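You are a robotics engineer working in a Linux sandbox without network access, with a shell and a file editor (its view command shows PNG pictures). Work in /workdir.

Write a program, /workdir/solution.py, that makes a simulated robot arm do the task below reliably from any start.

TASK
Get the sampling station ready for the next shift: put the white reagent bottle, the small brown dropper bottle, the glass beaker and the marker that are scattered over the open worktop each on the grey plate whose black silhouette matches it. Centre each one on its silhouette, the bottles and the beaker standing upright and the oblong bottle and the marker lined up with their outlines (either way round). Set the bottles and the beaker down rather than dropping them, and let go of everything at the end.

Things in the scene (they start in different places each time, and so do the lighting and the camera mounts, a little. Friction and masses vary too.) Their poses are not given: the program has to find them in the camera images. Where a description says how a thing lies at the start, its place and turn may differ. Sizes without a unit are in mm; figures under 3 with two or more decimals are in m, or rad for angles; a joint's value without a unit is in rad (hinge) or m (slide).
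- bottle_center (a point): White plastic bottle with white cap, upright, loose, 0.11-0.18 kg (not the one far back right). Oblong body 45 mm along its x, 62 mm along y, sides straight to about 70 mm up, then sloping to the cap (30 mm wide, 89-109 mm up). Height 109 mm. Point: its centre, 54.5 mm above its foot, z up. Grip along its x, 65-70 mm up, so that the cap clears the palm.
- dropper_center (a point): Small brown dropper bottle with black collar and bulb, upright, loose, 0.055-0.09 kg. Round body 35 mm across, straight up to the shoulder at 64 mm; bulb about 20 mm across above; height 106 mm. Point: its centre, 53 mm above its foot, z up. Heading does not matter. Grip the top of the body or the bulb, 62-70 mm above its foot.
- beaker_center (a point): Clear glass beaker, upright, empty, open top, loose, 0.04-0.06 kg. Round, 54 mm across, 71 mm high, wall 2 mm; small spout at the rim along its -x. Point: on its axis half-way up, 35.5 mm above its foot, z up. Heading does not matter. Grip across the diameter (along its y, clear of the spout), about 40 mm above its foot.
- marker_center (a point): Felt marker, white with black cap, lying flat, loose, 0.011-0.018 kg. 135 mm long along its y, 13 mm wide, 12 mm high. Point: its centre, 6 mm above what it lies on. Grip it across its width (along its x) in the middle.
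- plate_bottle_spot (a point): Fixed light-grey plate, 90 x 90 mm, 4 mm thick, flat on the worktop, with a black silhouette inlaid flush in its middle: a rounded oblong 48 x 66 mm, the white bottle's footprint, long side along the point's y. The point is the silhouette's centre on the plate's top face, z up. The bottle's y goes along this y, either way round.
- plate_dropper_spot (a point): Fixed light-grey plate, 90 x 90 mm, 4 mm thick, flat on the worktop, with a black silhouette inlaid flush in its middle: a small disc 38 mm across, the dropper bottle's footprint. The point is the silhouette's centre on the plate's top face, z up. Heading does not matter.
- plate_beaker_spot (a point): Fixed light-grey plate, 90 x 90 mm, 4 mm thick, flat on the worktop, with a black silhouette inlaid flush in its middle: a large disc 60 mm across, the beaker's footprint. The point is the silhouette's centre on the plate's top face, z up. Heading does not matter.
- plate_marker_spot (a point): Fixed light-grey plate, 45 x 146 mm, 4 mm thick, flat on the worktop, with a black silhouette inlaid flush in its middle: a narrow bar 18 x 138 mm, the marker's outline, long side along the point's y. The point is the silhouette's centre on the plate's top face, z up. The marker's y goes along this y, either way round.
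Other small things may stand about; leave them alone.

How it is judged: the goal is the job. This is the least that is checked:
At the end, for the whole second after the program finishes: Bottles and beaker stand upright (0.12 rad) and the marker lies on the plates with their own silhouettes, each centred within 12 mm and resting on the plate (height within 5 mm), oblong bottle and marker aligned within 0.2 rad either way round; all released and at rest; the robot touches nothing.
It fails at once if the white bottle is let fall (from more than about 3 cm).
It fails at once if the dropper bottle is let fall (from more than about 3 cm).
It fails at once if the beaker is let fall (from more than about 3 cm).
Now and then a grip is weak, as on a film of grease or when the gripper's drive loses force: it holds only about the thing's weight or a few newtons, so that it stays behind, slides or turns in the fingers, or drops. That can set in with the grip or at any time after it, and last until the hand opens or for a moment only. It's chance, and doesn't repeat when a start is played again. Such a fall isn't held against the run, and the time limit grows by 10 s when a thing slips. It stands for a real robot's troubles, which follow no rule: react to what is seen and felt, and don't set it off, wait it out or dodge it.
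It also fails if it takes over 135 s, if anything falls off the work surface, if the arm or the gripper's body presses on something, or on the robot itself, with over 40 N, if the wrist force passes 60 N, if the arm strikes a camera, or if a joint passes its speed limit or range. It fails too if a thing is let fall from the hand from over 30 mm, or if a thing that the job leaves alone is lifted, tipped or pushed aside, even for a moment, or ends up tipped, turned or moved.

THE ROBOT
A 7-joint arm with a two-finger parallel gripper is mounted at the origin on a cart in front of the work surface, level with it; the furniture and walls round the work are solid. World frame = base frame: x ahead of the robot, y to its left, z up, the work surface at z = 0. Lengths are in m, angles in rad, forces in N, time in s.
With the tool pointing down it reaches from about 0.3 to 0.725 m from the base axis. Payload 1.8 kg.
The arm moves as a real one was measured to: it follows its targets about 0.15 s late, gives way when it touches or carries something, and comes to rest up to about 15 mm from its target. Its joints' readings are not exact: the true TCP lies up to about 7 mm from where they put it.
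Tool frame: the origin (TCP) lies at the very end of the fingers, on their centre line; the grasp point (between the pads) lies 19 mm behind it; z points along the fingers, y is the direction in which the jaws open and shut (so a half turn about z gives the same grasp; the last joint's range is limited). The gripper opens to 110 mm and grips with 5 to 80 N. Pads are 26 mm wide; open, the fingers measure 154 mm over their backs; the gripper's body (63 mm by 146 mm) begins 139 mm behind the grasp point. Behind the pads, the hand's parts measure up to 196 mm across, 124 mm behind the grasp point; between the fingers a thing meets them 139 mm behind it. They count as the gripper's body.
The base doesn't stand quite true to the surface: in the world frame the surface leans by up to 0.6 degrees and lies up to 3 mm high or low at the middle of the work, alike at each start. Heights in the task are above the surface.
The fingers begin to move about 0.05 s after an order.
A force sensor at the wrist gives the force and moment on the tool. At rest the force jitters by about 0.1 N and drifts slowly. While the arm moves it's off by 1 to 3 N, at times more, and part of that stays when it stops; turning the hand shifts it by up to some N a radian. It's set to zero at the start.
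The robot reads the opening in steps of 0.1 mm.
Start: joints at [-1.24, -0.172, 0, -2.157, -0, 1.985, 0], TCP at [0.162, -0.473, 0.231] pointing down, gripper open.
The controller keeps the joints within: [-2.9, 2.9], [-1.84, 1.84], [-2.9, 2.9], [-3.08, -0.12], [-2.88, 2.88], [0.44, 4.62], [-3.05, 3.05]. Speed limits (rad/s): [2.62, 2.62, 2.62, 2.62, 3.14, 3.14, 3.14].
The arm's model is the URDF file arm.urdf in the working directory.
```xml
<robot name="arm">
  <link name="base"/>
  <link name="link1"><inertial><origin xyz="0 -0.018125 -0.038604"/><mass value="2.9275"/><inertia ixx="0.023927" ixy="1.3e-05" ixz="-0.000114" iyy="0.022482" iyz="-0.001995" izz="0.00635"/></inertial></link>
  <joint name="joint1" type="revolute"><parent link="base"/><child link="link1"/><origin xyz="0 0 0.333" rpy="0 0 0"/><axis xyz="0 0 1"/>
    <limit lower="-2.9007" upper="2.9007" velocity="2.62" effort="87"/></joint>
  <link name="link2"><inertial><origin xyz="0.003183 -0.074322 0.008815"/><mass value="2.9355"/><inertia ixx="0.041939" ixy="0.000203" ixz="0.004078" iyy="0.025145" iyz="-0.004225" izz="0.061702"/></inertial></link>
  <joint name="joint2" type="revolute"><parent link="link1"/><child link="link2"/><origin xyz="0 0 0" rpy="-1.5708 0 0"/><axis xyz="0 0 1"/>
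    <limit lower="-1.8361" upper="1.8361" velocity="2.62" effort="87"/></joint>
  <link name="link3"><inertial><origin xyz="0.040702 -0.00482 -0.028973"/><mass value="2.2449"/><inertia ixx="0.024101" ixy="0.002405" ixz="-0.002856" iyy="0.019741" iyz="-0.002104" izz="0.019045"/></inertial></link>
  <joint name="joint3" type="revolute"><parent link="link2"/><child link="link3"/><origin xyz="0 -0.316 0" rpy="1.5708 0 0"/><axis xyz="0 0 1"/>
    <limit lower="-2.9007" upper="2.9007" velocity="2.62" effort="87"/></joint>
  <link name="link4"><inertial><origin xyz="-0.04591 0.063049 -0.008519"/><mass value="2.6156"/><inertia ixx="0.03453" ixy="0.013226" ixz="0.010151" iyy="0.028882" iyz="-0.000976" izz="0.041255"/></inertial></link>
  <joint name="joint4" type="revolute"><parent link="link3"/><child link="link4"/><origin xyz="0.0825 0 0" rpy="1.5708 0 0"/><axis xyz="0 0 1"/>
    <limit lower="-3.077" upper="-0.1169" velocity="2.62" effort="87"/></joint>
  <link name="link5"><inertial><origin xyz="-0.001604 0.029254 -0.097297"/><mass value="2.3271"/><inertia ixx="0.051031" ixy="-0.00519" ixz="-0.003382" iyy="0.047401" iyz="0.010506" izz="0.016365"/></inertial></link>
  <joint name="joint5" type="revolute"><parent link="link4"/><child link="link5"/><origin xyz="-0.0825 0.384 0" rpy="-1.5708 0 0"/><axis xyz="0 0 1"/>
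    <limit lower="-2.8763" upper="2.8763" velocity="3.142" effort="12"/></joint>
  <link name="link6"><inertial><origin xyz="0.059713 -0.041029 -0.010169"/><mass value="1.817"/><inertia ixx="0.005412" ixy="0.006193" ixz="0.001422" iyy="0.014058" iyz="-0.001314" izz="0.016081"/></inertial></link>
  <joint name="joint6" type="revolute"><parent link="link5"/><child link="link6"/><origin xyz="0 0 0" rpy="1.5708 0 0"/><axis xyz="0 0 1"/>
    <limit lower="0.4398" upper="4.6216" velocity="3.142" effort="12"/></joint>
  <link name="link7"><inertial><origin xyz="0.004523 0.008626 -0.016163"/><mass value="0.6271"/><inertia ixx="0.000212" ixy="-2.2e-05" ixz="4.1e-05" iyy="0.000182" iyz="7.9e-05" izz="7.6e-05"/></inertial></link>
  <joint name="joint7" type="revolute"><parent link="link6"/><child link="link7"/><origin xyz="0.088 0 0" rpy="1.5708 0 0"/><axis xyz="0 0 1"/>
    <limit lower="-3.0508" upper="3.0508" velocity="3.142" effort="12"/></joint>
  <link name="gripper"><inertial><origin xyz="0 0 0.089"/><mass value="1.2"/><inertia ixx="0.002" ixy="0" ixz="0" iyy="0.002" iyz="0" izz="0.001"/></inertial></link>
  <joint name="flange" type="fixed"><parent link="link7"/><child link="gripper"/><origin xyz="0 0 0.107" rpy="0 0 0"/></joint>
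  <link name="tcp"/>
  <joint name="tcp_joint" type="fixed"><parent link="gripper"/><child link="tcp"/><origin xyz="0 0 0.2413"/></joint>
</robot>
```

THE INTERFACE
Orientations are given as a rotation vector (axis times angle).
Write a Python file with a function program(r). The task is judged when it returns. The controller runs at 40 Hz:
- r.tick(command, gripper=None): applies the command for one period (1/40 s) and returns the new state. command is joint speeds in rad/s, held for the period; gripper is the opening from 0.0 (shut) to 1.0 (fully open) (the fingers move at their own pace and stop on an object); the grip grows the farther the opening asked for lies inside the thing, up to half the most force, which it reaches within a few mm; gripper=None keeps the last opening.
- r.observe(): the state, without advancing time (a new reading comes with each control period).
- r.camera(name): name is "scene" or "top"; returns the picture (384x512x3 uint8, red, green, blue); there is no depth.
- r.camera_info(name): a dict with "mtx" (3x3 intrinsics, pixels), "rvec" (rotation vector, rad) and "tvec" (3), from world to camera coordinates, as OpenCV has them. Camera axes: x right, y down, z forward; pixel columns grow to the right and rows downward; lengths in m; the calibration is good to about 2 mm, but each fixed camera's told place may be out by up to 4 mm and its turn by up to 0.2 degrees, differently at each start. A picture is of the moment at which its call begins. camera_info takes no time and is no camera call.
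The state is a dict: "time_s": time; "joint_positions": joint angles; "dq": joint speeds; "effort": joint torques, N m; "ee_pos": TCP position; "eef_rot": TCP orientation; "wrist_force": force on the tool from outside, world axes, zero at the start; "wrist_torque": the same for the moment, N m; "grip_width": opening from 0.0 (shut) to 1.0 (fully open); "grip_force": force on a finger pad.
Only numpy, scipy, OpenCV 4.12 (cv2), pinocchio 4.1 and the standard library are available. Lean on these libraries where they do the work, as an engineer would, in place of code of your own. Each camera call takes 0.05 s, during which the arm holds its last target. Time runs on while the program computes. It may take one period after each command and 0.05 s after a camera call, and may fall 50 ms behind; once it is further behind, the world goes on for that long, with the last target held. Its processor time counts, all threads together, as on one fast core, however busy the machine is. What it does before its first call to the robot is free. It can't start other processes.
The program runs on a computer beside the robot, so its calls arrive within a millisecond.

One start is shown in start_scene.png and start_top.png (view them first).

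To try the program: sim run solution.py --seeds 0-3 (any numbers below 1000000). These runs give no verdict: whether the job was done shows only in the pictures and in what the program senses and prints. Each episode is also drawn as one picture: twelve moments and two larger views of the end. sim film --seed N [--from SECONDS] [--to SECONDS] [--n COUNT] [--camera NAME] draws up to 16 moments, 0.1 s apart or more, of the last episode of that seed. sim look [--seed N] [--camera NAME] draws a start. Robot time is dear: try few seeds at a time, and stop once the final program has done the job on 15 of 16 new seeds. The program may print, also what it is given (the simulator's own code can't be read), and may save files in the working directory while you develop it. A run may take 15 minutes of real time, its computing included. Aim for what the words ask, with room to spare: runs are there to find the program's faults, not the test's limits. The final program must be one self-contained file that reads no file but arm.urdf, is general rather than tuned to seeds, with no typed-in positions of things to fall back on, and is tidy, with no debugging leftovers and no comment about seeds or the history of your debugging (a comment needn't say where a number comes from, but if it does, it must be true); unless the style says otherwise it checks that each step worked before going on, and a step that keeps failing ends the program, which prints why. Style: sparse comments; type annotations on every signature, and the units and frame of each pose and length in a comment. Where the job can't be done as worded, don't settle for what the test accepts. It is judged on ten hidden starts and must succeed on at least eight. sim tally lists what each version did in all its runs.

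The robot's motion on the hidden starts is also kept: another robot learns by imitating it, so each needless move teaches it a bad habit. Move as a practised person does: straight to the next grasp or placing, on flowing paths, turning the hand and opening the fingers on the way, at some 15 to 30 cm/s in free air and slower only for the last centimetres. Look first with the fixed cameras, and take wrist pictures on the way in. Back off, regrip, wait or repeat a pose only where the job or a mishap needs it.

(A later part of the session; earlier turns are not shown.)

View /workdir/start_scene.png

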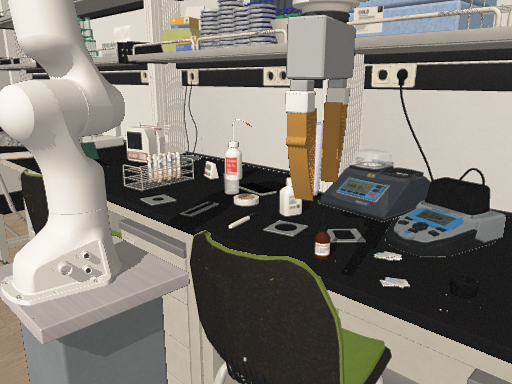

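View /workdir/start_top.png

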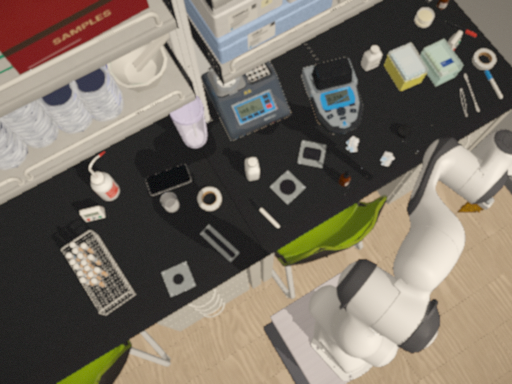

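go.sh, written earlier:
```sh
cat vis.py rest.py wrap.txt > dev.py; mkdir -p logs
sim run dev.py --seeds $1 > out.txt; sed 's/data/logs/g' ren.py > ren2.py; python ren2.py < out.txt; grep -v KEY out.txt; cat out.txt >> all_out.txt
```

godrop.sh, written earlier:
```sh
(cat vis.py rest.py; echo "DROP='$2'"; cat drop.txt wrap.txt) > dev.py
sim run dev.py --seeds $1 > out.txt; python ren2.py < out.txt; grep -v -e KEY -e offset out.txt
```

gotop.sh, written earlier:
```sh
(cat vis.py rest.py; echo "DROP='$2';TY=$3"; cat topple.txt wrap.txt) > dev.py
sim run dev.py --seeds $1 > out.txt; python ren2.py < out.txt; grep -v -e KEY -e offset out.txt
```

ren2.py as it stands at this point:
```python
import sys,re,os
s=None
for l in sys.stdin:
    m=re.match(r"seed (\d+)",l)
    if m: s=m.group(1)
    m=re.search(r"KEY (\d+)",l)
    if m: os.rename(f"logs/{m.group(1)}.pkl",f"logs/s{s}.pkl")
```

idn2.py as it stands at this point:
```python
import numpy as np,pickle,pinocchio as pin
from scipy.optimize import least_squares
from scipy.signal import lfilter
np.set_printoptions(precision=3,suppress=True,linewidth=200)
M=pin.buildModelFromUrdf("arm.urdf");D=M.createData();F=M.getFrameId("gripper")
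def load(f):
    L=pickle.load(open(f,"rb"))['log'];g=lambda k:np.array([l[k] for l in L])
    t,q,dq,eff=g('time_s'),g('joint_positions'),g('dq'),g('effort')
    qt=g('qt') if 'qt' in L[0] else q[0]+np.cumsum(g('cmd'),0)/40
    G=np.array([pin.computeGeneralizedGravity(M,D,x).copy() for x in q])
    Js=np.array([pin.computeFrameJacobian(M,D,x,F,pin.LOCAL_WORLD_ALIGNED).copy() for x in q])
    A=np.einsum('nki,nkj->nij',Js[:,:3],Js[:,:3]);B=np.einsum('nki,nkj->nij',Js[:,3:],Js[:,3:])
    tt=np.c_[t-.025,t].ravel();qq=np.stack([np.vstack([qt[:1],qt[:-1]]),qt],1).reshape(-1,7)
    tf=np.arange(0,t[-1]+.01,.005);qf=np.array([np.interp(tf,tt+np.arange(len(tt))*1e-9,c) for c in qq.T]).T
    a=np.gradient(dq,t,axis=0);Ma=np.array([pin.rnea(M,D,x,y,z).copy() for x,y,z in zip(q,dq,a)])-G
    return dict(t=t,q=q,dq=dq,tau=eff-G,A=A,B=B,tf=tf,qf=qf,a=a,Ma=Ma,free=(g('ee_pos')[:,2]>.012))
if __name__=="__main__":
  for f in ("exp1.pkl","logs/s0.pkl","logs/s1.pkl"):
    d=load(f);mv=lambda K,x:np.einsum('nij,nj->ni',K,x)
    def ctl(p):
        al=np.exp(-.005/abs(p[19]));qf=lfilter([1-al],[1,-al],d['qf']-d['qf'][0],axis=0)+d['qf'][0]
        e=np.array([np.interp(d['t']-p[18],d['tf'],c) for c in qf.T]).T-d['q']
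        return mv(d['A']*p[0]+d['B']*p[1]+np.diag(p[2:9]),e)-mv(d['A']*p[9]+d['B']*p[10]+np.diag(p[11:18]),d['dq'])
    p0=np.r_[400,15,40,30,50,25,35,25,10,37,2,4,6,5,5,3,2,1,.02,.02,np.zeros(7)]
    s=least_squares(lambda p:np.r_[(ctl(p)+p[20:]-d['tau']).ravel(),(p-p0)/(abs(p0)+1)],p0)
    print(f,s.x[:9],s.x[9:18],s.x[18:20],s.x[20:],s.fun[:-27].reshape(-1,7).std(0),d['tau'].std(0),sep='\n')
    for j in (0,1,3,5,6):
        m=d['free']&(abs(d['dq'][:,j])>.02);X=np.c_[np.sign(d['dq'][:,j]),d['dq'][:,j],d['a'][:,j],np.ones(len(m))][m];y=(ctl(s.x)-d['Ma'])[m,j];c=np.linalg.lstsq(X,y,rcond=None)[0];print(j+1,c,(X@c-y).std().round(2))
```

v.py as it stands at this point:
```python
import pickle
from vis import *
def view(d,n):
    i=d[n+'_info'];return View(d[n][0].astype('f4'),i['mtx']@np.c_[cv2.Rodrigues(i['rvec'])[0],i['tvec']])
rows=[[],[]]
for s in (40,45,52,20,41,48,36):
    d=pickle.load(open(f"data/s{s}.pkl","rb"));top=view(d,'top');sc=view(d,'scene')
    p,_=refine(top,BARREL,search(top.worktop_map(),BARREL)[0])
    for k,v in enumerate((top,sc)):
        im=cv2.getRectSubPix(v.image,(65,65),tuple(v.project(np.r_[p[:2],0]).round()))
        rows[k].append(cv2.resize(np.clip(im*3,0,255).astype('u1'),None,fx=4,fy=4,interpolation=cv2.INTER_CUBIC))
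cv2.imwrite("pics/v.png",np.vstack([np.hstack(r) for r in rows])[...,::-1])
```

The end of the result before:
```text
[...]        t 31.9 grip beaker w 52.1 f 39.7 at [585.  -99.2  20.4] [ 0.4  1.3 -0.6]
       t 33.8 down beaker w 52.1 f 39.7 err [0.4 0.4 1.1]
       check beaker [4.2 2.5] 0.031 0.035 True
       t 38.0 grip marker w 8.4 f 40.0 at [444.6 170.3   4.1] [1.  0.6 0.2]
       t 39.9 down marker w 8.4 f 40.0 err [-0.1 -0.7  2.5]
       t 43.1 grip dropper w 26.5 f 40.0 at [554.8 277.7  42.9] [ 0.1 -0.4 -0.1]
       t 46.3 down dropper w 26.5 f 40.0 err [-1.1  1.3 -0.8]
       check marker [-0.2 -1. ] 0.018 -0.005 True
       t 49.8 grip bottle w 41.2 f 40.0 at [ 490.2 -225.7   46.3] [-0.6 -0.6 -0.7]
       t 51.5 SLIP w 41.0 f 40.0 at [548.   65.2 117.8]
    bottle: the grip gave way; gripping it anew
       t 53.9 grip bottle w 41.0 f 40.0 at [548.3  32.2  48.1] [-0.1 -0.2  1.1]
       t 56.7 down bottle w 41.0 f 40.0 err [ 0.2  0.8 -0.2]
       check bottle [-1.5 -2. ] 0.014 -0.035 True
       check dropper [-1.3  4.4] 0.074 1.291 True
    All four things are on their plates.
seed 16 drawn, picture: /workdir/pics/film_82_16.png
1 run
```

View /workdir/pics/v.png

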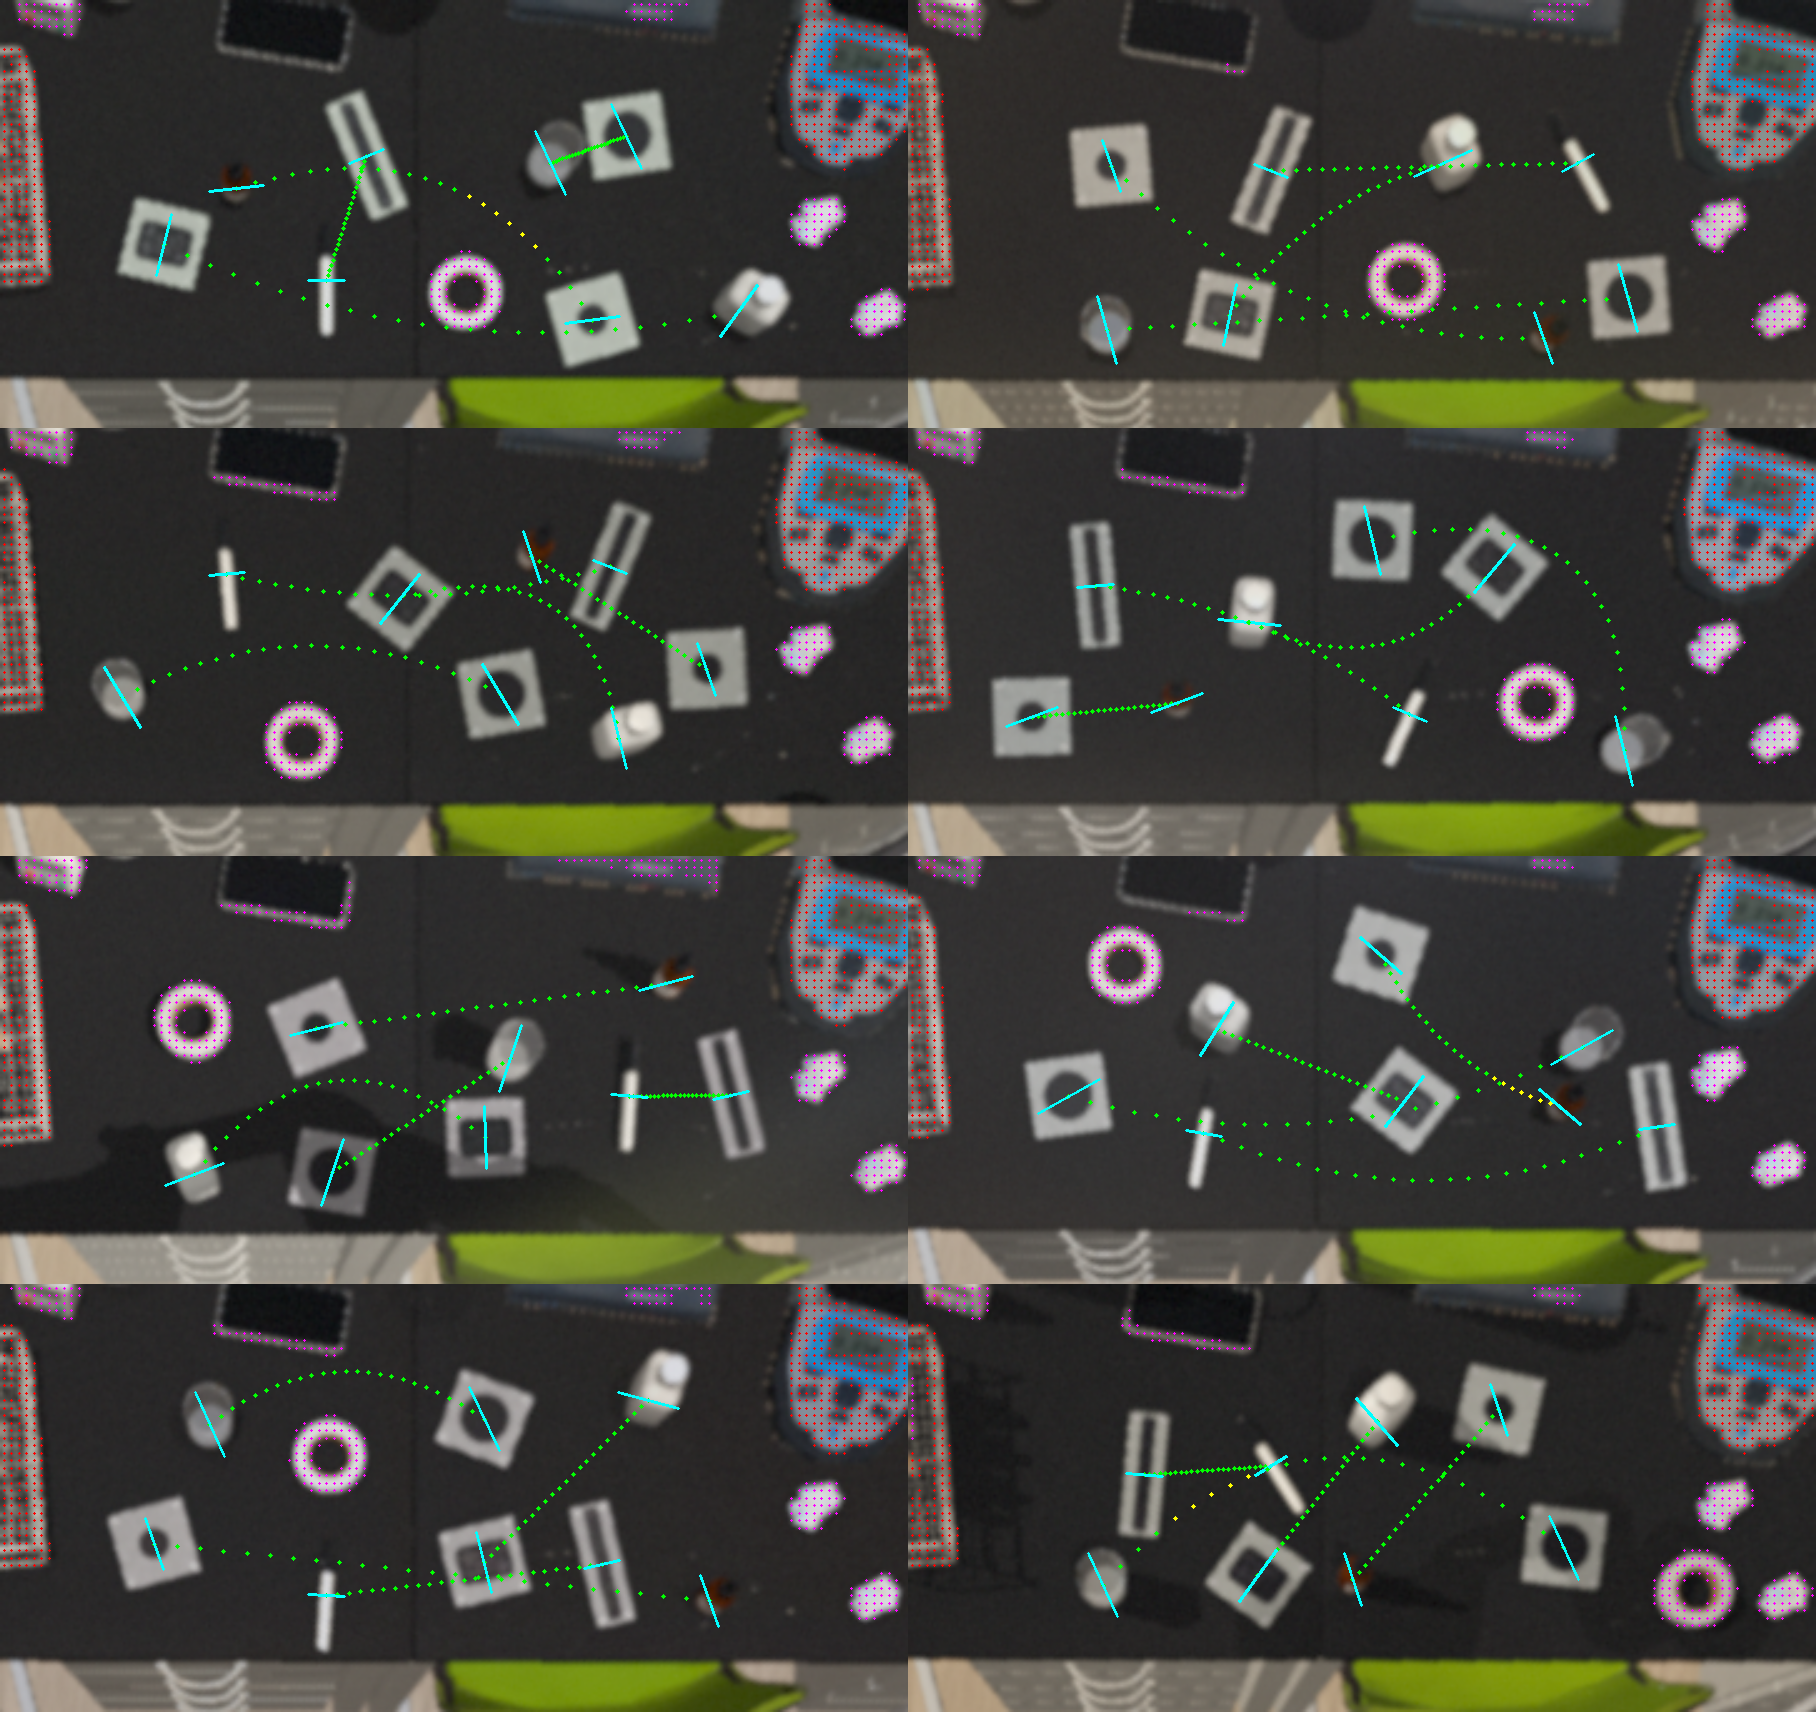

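```bash
cd /workdir; cat > v.py <<'E'
import pickle,sys,glob
exec(open('vis.py').read()+open('rest.py').read())
np.set_printoptions(precision=2,suppress=True,linewidth=200)
mf=[];mc=[];mn=[]
for s in range(3,17):
    L=pickle.load(open(f"logs/s{s}.pkl","rb"))['log'];F=np.array([l['wrist_force'] for l in L]);z=np.array([l['ref'][2] for l in L]);w=np.array([l['ref'][:2] for l in L])
    if s in(14,16,6):continue
    P=np.array([F[k]-np.median(F[k-9:k-2],0) if k>9 else np.zeros(3) for k in range(len(L))])
    vz=np.r_[0,np.diff(z)]*40;vh=np.r_[0,np.linalg.norm(np.diff(w,axis=0),axis=1)]*40
    free=[k for k in range(10,len(L)-6) if (vz[k:k+6]<-.02).all() and vh[k]<.05]
    cre=[k for k in free if z[k-8]-z[k]<8*DT*2*CREEP]
    print(s,"descent %.1f creep %.1f any %.1f"%(P[free,2].max(),P[cre,2].max(),np.linalg.norm(P[vh>.05],axis=1).max()), "last retreat %.2f"%np.linalg.norm(w[-1]-w[max(k for k in range(len(L)) if L[k]['grip_force']>20)]))
d=pickle.load(open("logs/s0.pkl","rb"))
class R:
    def observe(s): return d['pics'][s.i][1]
    def camera(s,n): s.i+=1;return d['pics'][s.i-1][2]
    def camera_info(s,n): return d[n]
r=R();r.i=0;j=Job(r);print([(p[0],round(p[1]['time_s'],1)) for p in d['pics']])
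_s=search;ims=[]
def search(f,sh): o=_s(f,sh);print(o);ims.append(f.image);return o
for i in(3,4):
    r.i=i;j.arm.state=r.observe();j.look();j.things['beaker'].pose[:2]=.445,-.28;j.relocate('beaker');ims.append(j.view.worktop_map().image)
cv2.imwrite("pics/v.png",cv2.resize(np.hstack([ims[0],ims[2],ims[3],ims[5]]).astype('u1'),None,fx=2.5,fy=2.5)[...,::-1])
E
python v.py
```

View /workdir/pics/v.png

```text
3 descent 2.4 creep 1.5 any 4.8 last retreat 0.24
4 descent 1.7 creep 1.5 any 4.6 last retreat 0.12
5 descent 2.7 creep 2.7 any 5.0 last retreat 0.13
7 descent 4.4 creep 4.4 any 5.4 last retreat 0.11
8 descent 2.3 creep 1.4 any 4.9 last retreat 0.15
9 descent 1.9 creep 1.4 any 4.0 last retreat 0.16
10 descent 2.0 creep 1.9 any 4.1 last retreat 0.18
11 descent 1.3 creep 1.2 any 4.5 last retreat 0.30
12 descent 2.4 creep 1.7 any 4.3 last retreat 0.16
13 descent 2.1 creep 1.1 any 5.5 last retreat 0.14
15 descent 2.3 creep 1.8 any 4.1 last retreat 0.14
[('top', 0.0), ('scene', 0.1), ('top', 1.8), ('top', 13.1), ('top', 28.2), ('top', 30.0), ('top', 34.1), ('top', 37.4), ('top', 40.2), ('top', 43.2), ('top', 46.7), ('top', 50.2), ('top', 52.9), ('top', 56.0), ('scene', 56.0), ('top', 56.1)]
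(array([ 0.49, -0.19,  0.  ]), 0.31670182943344116)
(array([ 0.5, -0.2,  1.8]), 0.5193588733673096)
   relocate beaker [([0.436, -0.285, 4.7], 0.73, 3376), ([0.496, -0.196, 0.0], 0.12, 1617), ([0.489, -0.207, 1.601], 0.06, 138)]
(array([ 0.46, -0.3 ,  0.  ]), 0.154893696308136)
(array([ 0.47, -0.31,  2.25]), 0.13724005222320557)
   relocate beaker [([0.445, -0.28, 1.601], 0.07, 82), ([0.464, -0.307, 0.0], 0.06, 420), ([0.463, -0.306, 2.173], 0.13, 152)]
```

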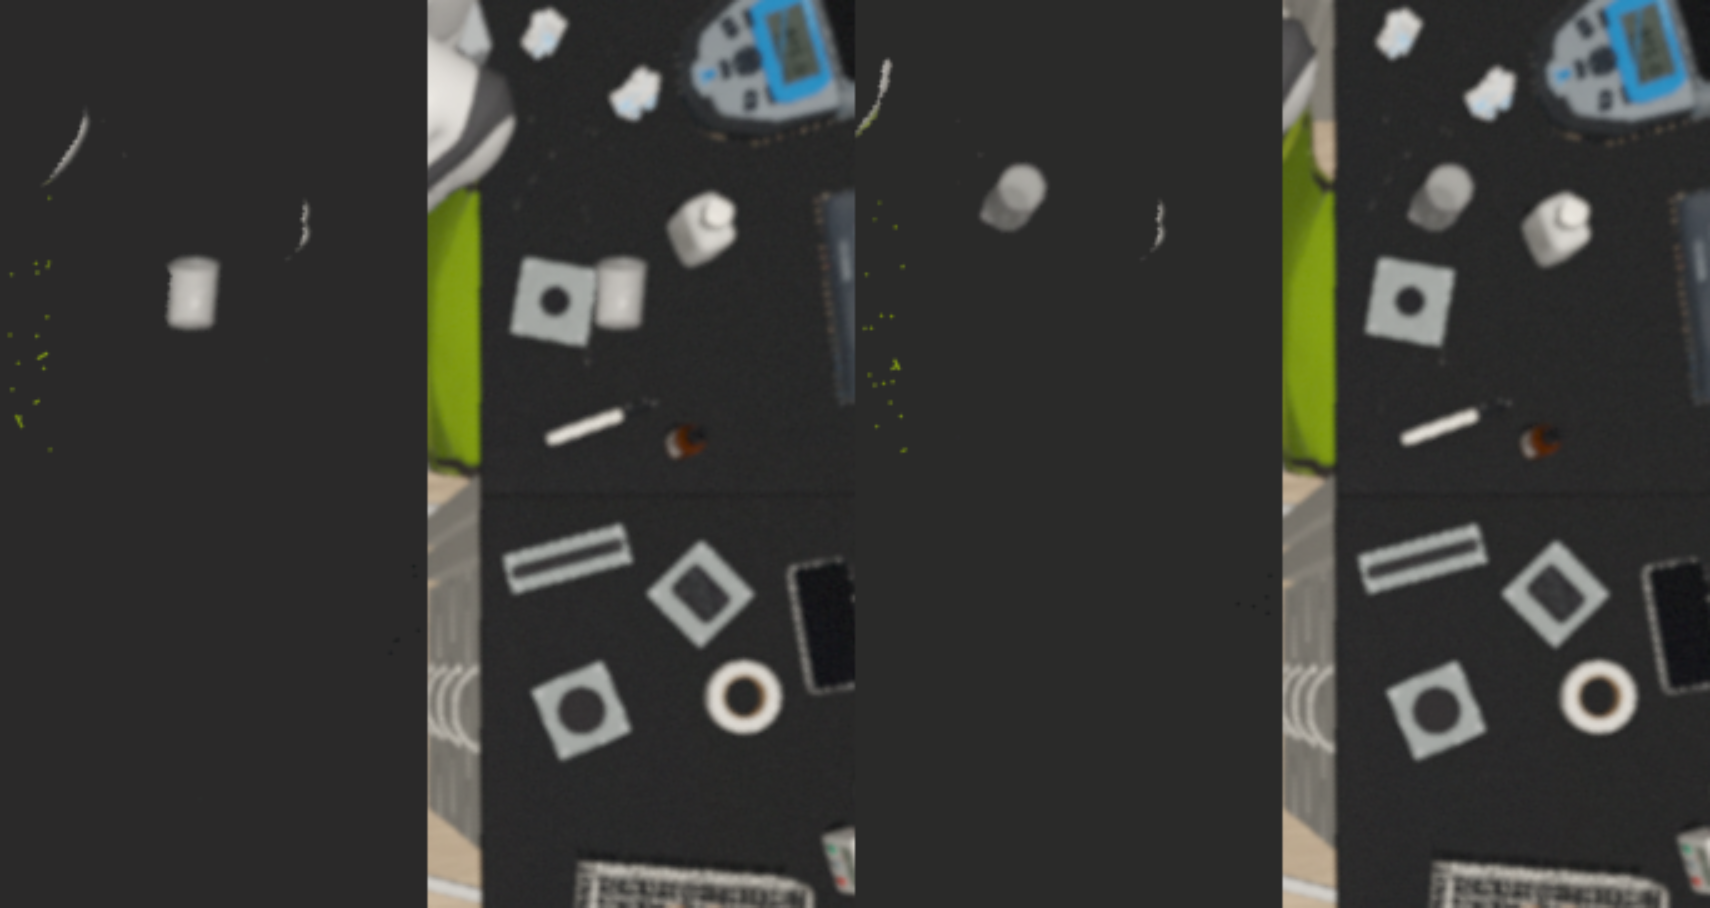

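```bash
cd /workdir && ls && cat vis.py
```

```bash
cd /workdir && cat -n rest.py | sed -n 1,420p
```

```bash
cd /workdir && cat -n rest.py | sed -n '421,$p'; cat go.sh gotop.sh godrop.sh wrap.txt
```

```text
all_out.txt
arm.urdf
cap.py
chk.py
data
dev.py
drop.txt
ends.py
exp1.pkl
exp1.py
fitb.py
go.sh
godrop.sh
gotop.sh
idn.py
idn2.py
lg.py
lj.py
logs
lsim.py
mock.py
ortho.py
out.txt
pics
ren.py
ren2.py
rest.py
start_scene.png
start_top.png
topple.txt
tv.py
v.py
vis.py
wrap.txt
from __future__ import annotations

from collections import deque
from dataclasses import dataclass
from itertools import pairwise, permutations, product
from typing import Any, Callable, Iterator

import cv2
import numpy as np
import pinocchio as pin
from scipy.ndimage import gaussian_filter1d, map_coordinates
from scipy.optimize import least_squares, linear_sum_assignment
from scipy.spatial import cKDTree
from scipy.spatial.distance import cdist
from scipy.special import expit

cv2.setNumThreads(1)
Array = np.ndarray

# Lengths are in m, angles in rad, forces in N and times in s; places are in the world
# frame unless a comment names another. A flat pose is (x, y, heading).
WORKTOP = np.array([[0.325, -0.47], [0.72, 0.50]])  # corners (x, y) of the open worktop
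CELL = 0.003  # side of a cell of the worktop map
PLATE_TOP = 0.004  # height of a plate
WRIST_CAP = np.array([0.088, 0.082, 0.0])  # centre of the wrist's dark cap, in link6's frame
WRIST_CAP_RADIUS = 0.0325


class StepFailed(Exception):
    """A step cannot be done; the program ends."""


def rot_z(angle: float) -> Array:
    return pin.exp3(np.array([0.0, 0.0, angle]))


def circle(angles: Array) -> Array:
    return np.c_[np.cos(angles), np.sin(angles), np.zeros(len(angles))]


def wrap(angle: float, period: float = np.pi) -> float:
    return (angle + period / 2) % period - period / 2


# ---------------------------------------------------------------- shapes

def ring(size_x: float, size_y: float, corner: float, z: float, y: float = 0.0) -> Array:
    """Points of a level rounded rectangle about (0, y, z), in the thing's frame."""
    a = (np.arange(4)[:, None] + np.linspace(0.1, 0.9, 5)).ravel() * np.pi / 2
    c, s = np.cos(a), np.sin(a)
    return np.c_[corner * c + np.sign(c) * (size_x / 2 - corner),
                 corner * s + np.sign(s) * (size_y / 2 - corner) + y, np.full(len(a), z)]


def disc(diameter: float, z: float) -> Array:
    return ring(diameter, diameter, diameter / 2, z)


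def part(colour: float | tuple[int, int, int], *rings: Array) -> tuple[Array, Array]:
    return np.vstack(rings), np.ones(3, np.float32) * np.float32(colour)


@dataclass(eq=False)
class Shape:
    """Convex parts with their usual colours, lowest first; the origin is under the middle."""
    parts: list[tuple[Array, Array]]
    period: float = 0.0  # turn after which it looks the same; 0 for a round thing
    clear: tuple[float, ...] = ()  # share of the light that each part lets through
    tint: tuple[float, float, float] = (0.0, 1.0, 0.0)  # mix of red, green, blue that shows it best


def plate(size_x: float, size_y: float, silhouette: Array, period: float) -> Shape:
    return Shape([part(175, *(ring(size_x, size_y, 0.001, z) for z in (0, PLATE_TOP))),
                  part(60, silhouette)], period)


BOTTLE = Shape([part(160, ring(0.044, 0.062, 0.012, 0.002), ring(0.044, 0.062, 0.012, 0.067)),
                part(205, ring(0.044, 0.062, 0.012, 0.067), disc(0.030, 0.085)),
                part(175, disc(0.031, 0.085), disc(0.031, 0.108)),
                part(225, disc(0.031, 0.108))], np.pi)
DROPPER = Shape([part((55, 32, 20), disc(0.035, 0), disc(0.035, 0.052)),
                 part((70, 48, 38), disc(0.035, 0.012), disc(0.035, 0.040)),
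                 part((85, 35, 10), disc(0.035, 0.040), disc(0.035, 0.052), disc(0.018, 0.064)),
                 part(28, disc(0.020, 0.064), disc(0.020, 0.078), disc(0.011, 0.106))],
                tint=(1.0, -0.4, -0.4))
BEAKER = Shape([part(95, disc(0.054, 0), disc(0.054, 0.071)),
                part(80, disc(0.054, 0.071)),
                part(140, disc(0.052, 0.003))], clear=(0.55, 0.7, 0.25))
MARKER_BODY = 0.096  # length of the marker's white part
MARKER_LENGTH = 0.135
CAP_SHIFT = (MARKER_LENGTH - MARKER_BODY) / 2  # from the middle of the white part to that of the marker
BARREL = Shape([part(220, ring(0.012, MARKER_BODY, 0.004, 0.006))], np.pi)
PLATES = dict(bottle=plate(0.09, 0.09, ring(0.048, 0.066, 0.010, PLATE_TOP), np.pi),
              dropper=plate(0.09, 0.09, disc(0.038, PLATE_TOP), np.pi / 2),
              beaker=plate(0.09, 0.09, disc(0.060, PLATE_TOP), np.pi / 2),
              marker=plate(0.045, 0.146, ring(0.018, 0.138, 0.002, PLATE_TOP), np.pi))
SHAPES = dict(bottle=BOTTLE, dropper=DROPPER, beaker=BEAKER, marker=BARREL)


def on_its_side(shape: Shape, roll: float = 0.0) -> Shape:
    """A shape lying with its top along +x; the origin is under the middle of its foot."""
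    turn = pin.exp3(np.array([0.0, np.pi / 2, 0.0])) @ rot_z(roll)
    lowest = min((points @ turn.T)[:, 2].min() for points, _ in shape.parts)
    parts = [(points @ turn.T - [0, 0, lowest], colour) for points, colour in shape.parts]
    return Shape(parts, 2 * np.pi, shape.clear, shape.tint)


FALLEN = dict(bottle=[on_its_side(BOTTLE), on_its_side(BOTTLE, np.pi / 2)],
              dropper=[on_its_side(DROPPER)], beaker=[on_its_side(BEAKER)], marker=[])


# ---------------------------------------------------------------- vision

@dataclass
class View:
    """A picture and the 3x4 matrix that takes world points to its pixels."""
    image: Array
    matrix: Array
    bare: Array | None = None  # the same view without the loose things

    @property
    def eye(self) -> Array:
        return -np.linalg.solve(self.matrix[:, :3], self.matrix[:, 3])

    def project(self, points: Array) -> Array:
        p = points @ self.matrix[:, :3].T + self.matrix[:, 3]
        return p[..., :2] / p[..., 2:]

    def sample(self, points: Array) -> Array:
        """Brightness at world points."""
        uv = self.project(points)
        return map_coordinates(self.image[..., 1], [uv[..., 1], uv[..., 0]], order=1)

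    def worktop_map(self) -> View:
        """The picture redrawn on the worktop: columns along x, rows along y."""
        to_world = np.array([[CELL, 0, MAP_ORIGIN[0]], [0, CELL, MAP_ORIGIN[1]], [0, 0, 1]])
        warp = np.linalg.inv(self.matrix[:, [0, 1, 3]] @ to_world)
        return View(cv2.warpPerspective(self.image, warp, MAP_SIZE), warp @ self.matrix)


MAP_ORIGIN = WORKTOP[0] - 0.06
MAP_SIZE = tuple(int(n) for n in (WORKTOP[1] + 0.06 - MAP_ORIGIN) / CELL)


def to_cell(xy: Array) -> Array:
    return (xy - MAP_ORIGIN) / CELL


def outlines(view: View, shape: Shape, pose: Array, z: float = 0.0) -> list[Array]:
    """Pixel outline of each part of a shape whose foot is at a flat pose and height z."""
    turn, shift = rot_z(pose[2]), np.array([pose[0], pose[1], z])
    points = [view.project(p @ turn.T + shift) for p, _ in shape.parts]
    return [p[cv2.convexHull(p.astype(np.float32), returnPoints=False)[:, 0]] for p in points]


def outside(outline: Array, pixels: Array) -> Array:
    """Signed pixel distance from a convex outline."""
    edge = np.roll(outline, -1, 0) - outline
    normal = np.c_[edge[:, 1], -edge[:, 0]] / np.hypot(*edge.T)[:, None]
    return (normal @ pixels.T - (normal * outline).sum(1)[:, None]).max(0)


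def coverage(lines: list[Array], pixels: Array) -> Array:
    """Share of each pixel (rows) taken by the background and by each part (columns)."""
    shares = np.ones((len(pixels), len(lines) + 1))
    for k, line in enumerate(lines, 1):
        shares[:, k] = expit(-outside(line, pixels) / 0.5)
        shares[:, :k] *= 1 - shares[:, k:k + 1]
    return shares


def mask_of(view: View, lines: list[Array], margin: int) -> Array:
    """The pixels within `margin` pixels of some outlines."""
    mask = np.zeros(view.image.shape[:2], np.uint8)
    for line in lines:
        cv2.fillConvexPoly(mask, line.round().astype(np.int32), 1)
    return cv2.dilate(mask, cv2.getStructuringElement(cv2.MORPH_ELLIPSE, (2 * margin + 1,) * 2)) > 0


def pixel_box(lines: list[Array], margin: float) -> Array:
    """Pixels (rows, columns, 2) of the box round some outlines."""
    points = np.vstack(lines)
    low, high = np.floor(points.min(0) - margin), np.ceil(points.max(0) + margin)
    return np.stack(np.meshgrid(np.arange(low[0], high[0]), np.arange(low[1], high[1])), -1)


def pixels_near(view: View, lines: list[Array], margin: float) -> Array:
    pixels = pixel_box(lines, margin).reshape(-1, 2)
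    near = np.min([outside(line, pixels) for line in lines], 0) < margin
    return pixels[near & (pixels >= 0).all(1) & (pixels < view.image.shape[1::-1]).all(1)]


def colours_at(image: Array, pixels: Array) -> Array:
    return image[pixels[:, 1].astype(int), pixels[:, 0].astype(int)]


def search(flat: View, shape: Shape) -> tuple[Array, float]:
    """Flat pose at which a shape best matches the worktop map, and the share left unexplained."""
    image = flat.image @ np.float32(shape.tint)
    ground = np.median(image)
    image -= ground
    palette = np.array([ground] + [colour @ shape.tint for _, colour in shape.parts]) - ground
    squares = image ** 2
    tall = shape.parts[-1][0][:, 2].max() > 0.02 or bool(shape.clear)
    bands = np.linspace(*WORKTOP[:, 1], 7 if tall else 2)
    step = 0.45 if tall else 0.15
    best = (np.zeros(3), np.inf)
    for (low, high), heading in product(zip(bands, bands[1:]), np.arange(0, shape.period or 0.1, step)):
        middle = np.array([WORKTOP[:, 0].mean(), (low + high) / 2])
        lines = outlines(flat, shape, np.r_[middle, heading])
        box = pixel_box(lines, 3)
        pixels = box.reshape(-1, 2)
        mask = np.min([outside(line, pixels) for line in lines], 0).reshape(box.shape[:2]) < 3
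        template = (coverage(lines, pixels) @ palette).reshape(mask.shape).astype(np.float32)
        anchor = np.round(to_cell(middle) - box[0, 0]).astype(int)
        first = np.maximum(to_cell(np.array([WORKTOP[0, 0], low])).astype(int) - anchor, 0)
        last = to_cell(np.array([WORKTOP[1, 0], high])).astype(int) - anchor + mask.shape[::-1]
        window = np.s_[first[1]:last[1] + 1, first[0]:last[0] + 1]
        match = cv2.matchTemplate(image[window], template, cv2.TM_CCORR)
        energy = cv2.matchTemplate(squares[window], mask.astype(np.float32), cv2.TM_CCORR)
        own = float((template ** 2).sum())
        gain = np.clip(match / own, 0.6, 1.35)
        misfit, _, at, _ = cv2.minMaxLoc((energy - 2 * gain * match) / (gain ** 2 * own) + 1)
        if misfit < best[1]:
            best = np.r_[middle + (first + at - box[0, 0]) * CELL, heading], misfit
    return best


def unexplained(basis: Array, seen: Array) -> Array:
    weights = np.linalg.solve(basis.T @ basis + 1e-3 * np.eye(basis.shape[1]), basis.T @ seen)
    return seen - basis @ weights


def backdrop(view: View, shape: Shape, pixels: Array) -> Array:
    """Basis for what lies behind a thing: the bare worktop, shaded differently all round."""
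    if view.bare is None:
        return np.ones((len(pixels), 1))
    angle = np.arctan2(*(pixels - pixels.mean(0)).T)[:, None] * np.arange(1, 4)
    behind = colours_at(view.bare, pixels) @ shape.tint / 100
    return behind[:, None] * np.c_[np.ones(len(pixels)), np.cos(angle), np.sin(angle)]


def misfit_of(view: View, shape: Shape, pose: Array, z: float, pixels: Array, behind: Array) -> Array:
    """Error per pixel once the colours and shading of the parts and the backdrop are fitted."""
    shares = coverage(outlines(view, shape, pose, z), pixels)
    through = shares[:, 0] + (shares[:, 1:] @ shape.clear if shape.clear else 0)
    shading = (1 - shares[:, :1]) * (pixels - pixels.mean(0)) / 10
    basis = np.c_[through[:, None] * behind, shares[:, 1:], shading]
    return unexplained(basis, colours_at(view.image, pixels) @ shape.tint)


def refine(view: View, shape: Shape, pose: Array, z: float = 0.0) -> tuple[Array, float]:
    """Sub-pixel flat pose of a shape near a guess, and the share of contrast left unexplained."""
    free = 3 if shape.period else 2
    scale = np.array([0.003, 0.003, 0.1])[:free]
    for margin in (3.5, 2.5):
        pixels = pixels_near(view, outlines(view, shape, pose, z), margin)
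        behind = backdrop(view, shape, pixels)

        def error(step: Array) -> Array:
            return misfit_of(view, shape, pose + np.pad(step * scale, (0, 3 - free)), z, pixels, behind)

        fit = least_squares(error, np.zeros(free), loss="soft_l1", f_scale=8.0,
                            xtol=1e-2, ftol=1e-3, max_nfev=10)
        pose = pose + np.pad(fit.x * scale, (0, 3 - free))
    contrast = unexplained(behind, colours_at(view.image, pixels) @ shape.tint)
    return pose, float(np.mean(fit.fun ** 2) / np.mean(contrast ** 2))


def is_solid(view: View, shape: Shape, pose: Array, ground: float) -> bool:
    """Whether a plate is light right out to its four corners, which a roll of tape is not."""
    half = shape.parts[0][0][:, :2].max(0) - 0.007
    corners = np.c_[half * list(product((-1, 1), repeat=2)), np.full(4, PLATE_TOP)]
    return np.sum(view.sample(corners @ rot_z(pose[2]).T + [*pose[:2], 0]) > ground + 15) >= 3


def match_silhouettes(view: View, plates: list[Shape], poses: list[Array]) -> dict[Shape, Array]:
    """Which square plate is where and which way round, by outline alone, as glare can pale the black."""
    errors = np.zeros((len(poses), len(plates), 2))
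    for i, pose in enumerate(poses):
        pixels = pixels_near(view, outlines(view, plates[0], pose), -1.5)
        for j, turn in product(range(len(plates)), range(2)):
            error = misfit_of(view, plates[j], pose + [0, 0, turn * np.pi / 2], 0.0, pixels, np.ones((len(pixels), 1)))
            errors[i, j, turn] = np.log(np.mean(error ** 2))
    return {plates[j]: refine(view, plates[j], poses[i] + [0, 0, errors[i, j].argmin() * np.pi / 2])[0]
            for i, j in zip(*linear_sum_assignment(errors.min(2)))}


def find_all(view: View) -> dict[Shape, Array]:
    """Flat poses of the things and the plates: the best match first, and no place taken twice."""
    flat = view.worktop_map()
    ground = np.median(flat.image, (0, 1))
    names = {SHAPES[n]: n for n in SHAPES} | {PLATES[n]: f"{n}'s plate" for n in PLATES}
    guesses = {shape: search(flat, shape) for shape in names}
    poses = {}
    while guesses:
        shape = min(guesses, key=lambda s: guesses[s][1])
        guess, misfit = guesses[shape]
        if misfit > 0.6:
            raise StepFailed(f"the {names[shape]} is not to be seen")
        pose = refine(view, shape, guess)[0]
        if shape not in PLATES.values() or is_solid(view, shape, pose, ground[1]):
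            poses[shape] = pose
            del guesses[shape]
        flat.image[mask_of(flat, outlines(flat, shape, guess), 1)] = ground
        for other in guesses:
            if other is shape or np.linalg.norm(guesses[other][0][:2] - guess[:2]) < 0.06:
                guesses[other] = search(flat, other)
    squares = [PLATES[name] for name in ("bottle", "dropper", "beaker")]
    return poses | match_silhouettes(view, squares, [poses[shape] for shape in squares])


def cap_evidence(view: View, barrel: Array, z: float = 0.0) -> float:
    """How much likelier the marker's cap is at the white part's +y end than at the other.

    The cap shows as a dark strip; failing that, it is not where the worktop is seen to be bare.
    """
    grey = (view.image if view.bare is None else view.image - view.bare).mean(2)

    def patch(start: float, stop: float) -> Array:
        axis = np.outer(np.linspace(start, stop, 12), rot_z(barrel[2])[:, 1]) + [*barrel[:2], z + 0.006]
        uv = view.project(axis)
        across = (uv[-1] - uv[0])[::-1] * [1, -1]
        width = np.linalg.norm(view.project(axis[0] + 0.012 * np.eye(3)) - uv[0], axis=1).max()
        at = uv + np.linspace(-1.6, 1.6, 25)[:, None, None] * width * across / np.linalg.norm(across)
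        return map_coordinates(grey, [at[..., 1], at[..., 0]], order=1)

    ground = np.median(patch(-0.03, 0.03)[[0, 1, -2, -1]])
    scores = []
    for end in (1, -1):
        strip = patch(end * (MARKER_BODY / 2 + 0.009), end * (MARKER_LENGTH - MARKER_BODY / 2 - 0.002))
        profile = np.median(strip, 1)
        darker = min(profile[:3].mean(), profile[-3:].mean()) - profile[7:-7].min()
        unlike_ground = np.sqrt(np.mean((strip[8:-8] - ground) ** 2))
        scores.append(np.clip(darker, 0, 12) + np.clip(unlike_ground - 2, 0, 2))
    return float(scores[0] - scores[1])


def marker_pose(barrel: Array, cap_ahead: float) -> Array:
    """Flat pose of the marker, its +y towards the cap, from that of its white part."""
    heading = barrel[2] + (0 if cap_ahead > 0 else np.pi)
    return np.r_[barrel[:2] + CAP_SHIFT * rot_z(heading)[:2, 1], heading]


def seen_pose(name: str, pose: Array) -> Array:
    """Flat pose of the part of a thing that shows: for the marker, its white part."""
    return pose - (CAP_SHIFT * rot_z(pose[2])[:, 1] if name == "marker" else 0)


def spout_heading(view: View, beaker: Array, z: float = 0.0) -> float:
    """Direction of the spout: a bump on the beaker's outline, or else towards the camera."""
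    lines = outlines(view, BEAKER, beaker, z)
    pixels = pixels_near(view, lines, 3.0)
    extra = misfit_of(view, BEAKER, beaker, z, pixels, backdrop(view, BEAKER, pixels))
    extra *= outside(lines[0], pixels) > 0.3
    headings = np.arange(0, 2 * np.pi, 0.1)
    tips = view.project(0.029 * circle(headings) + [*beaker[:2], z + 0.070])
    bump = np.exp(-((tips[:, None] - pixels) ** 2).sum(2) / 2) @ np.clip(extra, -25, 25)
    if bump.max() > 25:
        return float(headings[np.argmax(bump)])
    return float(np.arctan2(*(view.eye[:2] - beaker[:2])[::-1]))


def wrist_offset(view: View, link6: pin.SE3) -> Array | None:
    """Where the top camera sees the wrist, less where the joint readings put it (x, y).

    It goes by the near edge of the dark cap on the last joint's axis.
    """
    centre = link6.act(WRIST_CAP)
    backwards = np.arctan2(*-link6.rotation[1::-1, 0])
    rays = circle(backwards + np.linspace(-1.6, 1.6, 25))
    steps = np.linspace(-0.013, 0.013, 53)
    shift = np.zeros(2)
    for _ in range(2):
        points = centre + [*shift, 0] + (WRIST_CAP_RADIUS + steps)[:, None, None] * rays
        slope = gaussian_filter1d(view.sample(points), 3, axis=0, order=1, mode="nearest")
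        edge = steps[slope.argmax(0)]
        fit = least_squares(lambda d: rays[:, :2] @ d - edge, np.zeros(2), jac=lambda d: rays[:, :2],
                            loss="cauchy", f_scale=0.002, gtol=1e-12)
        shift += fit.x
    good = np.mean(abs(fit.fun) < 0.002) > 0.7 and np.median(slope.max(0)) > 2
    return shift if good and np.linalg.norm(shift) < 0.018 else None
```

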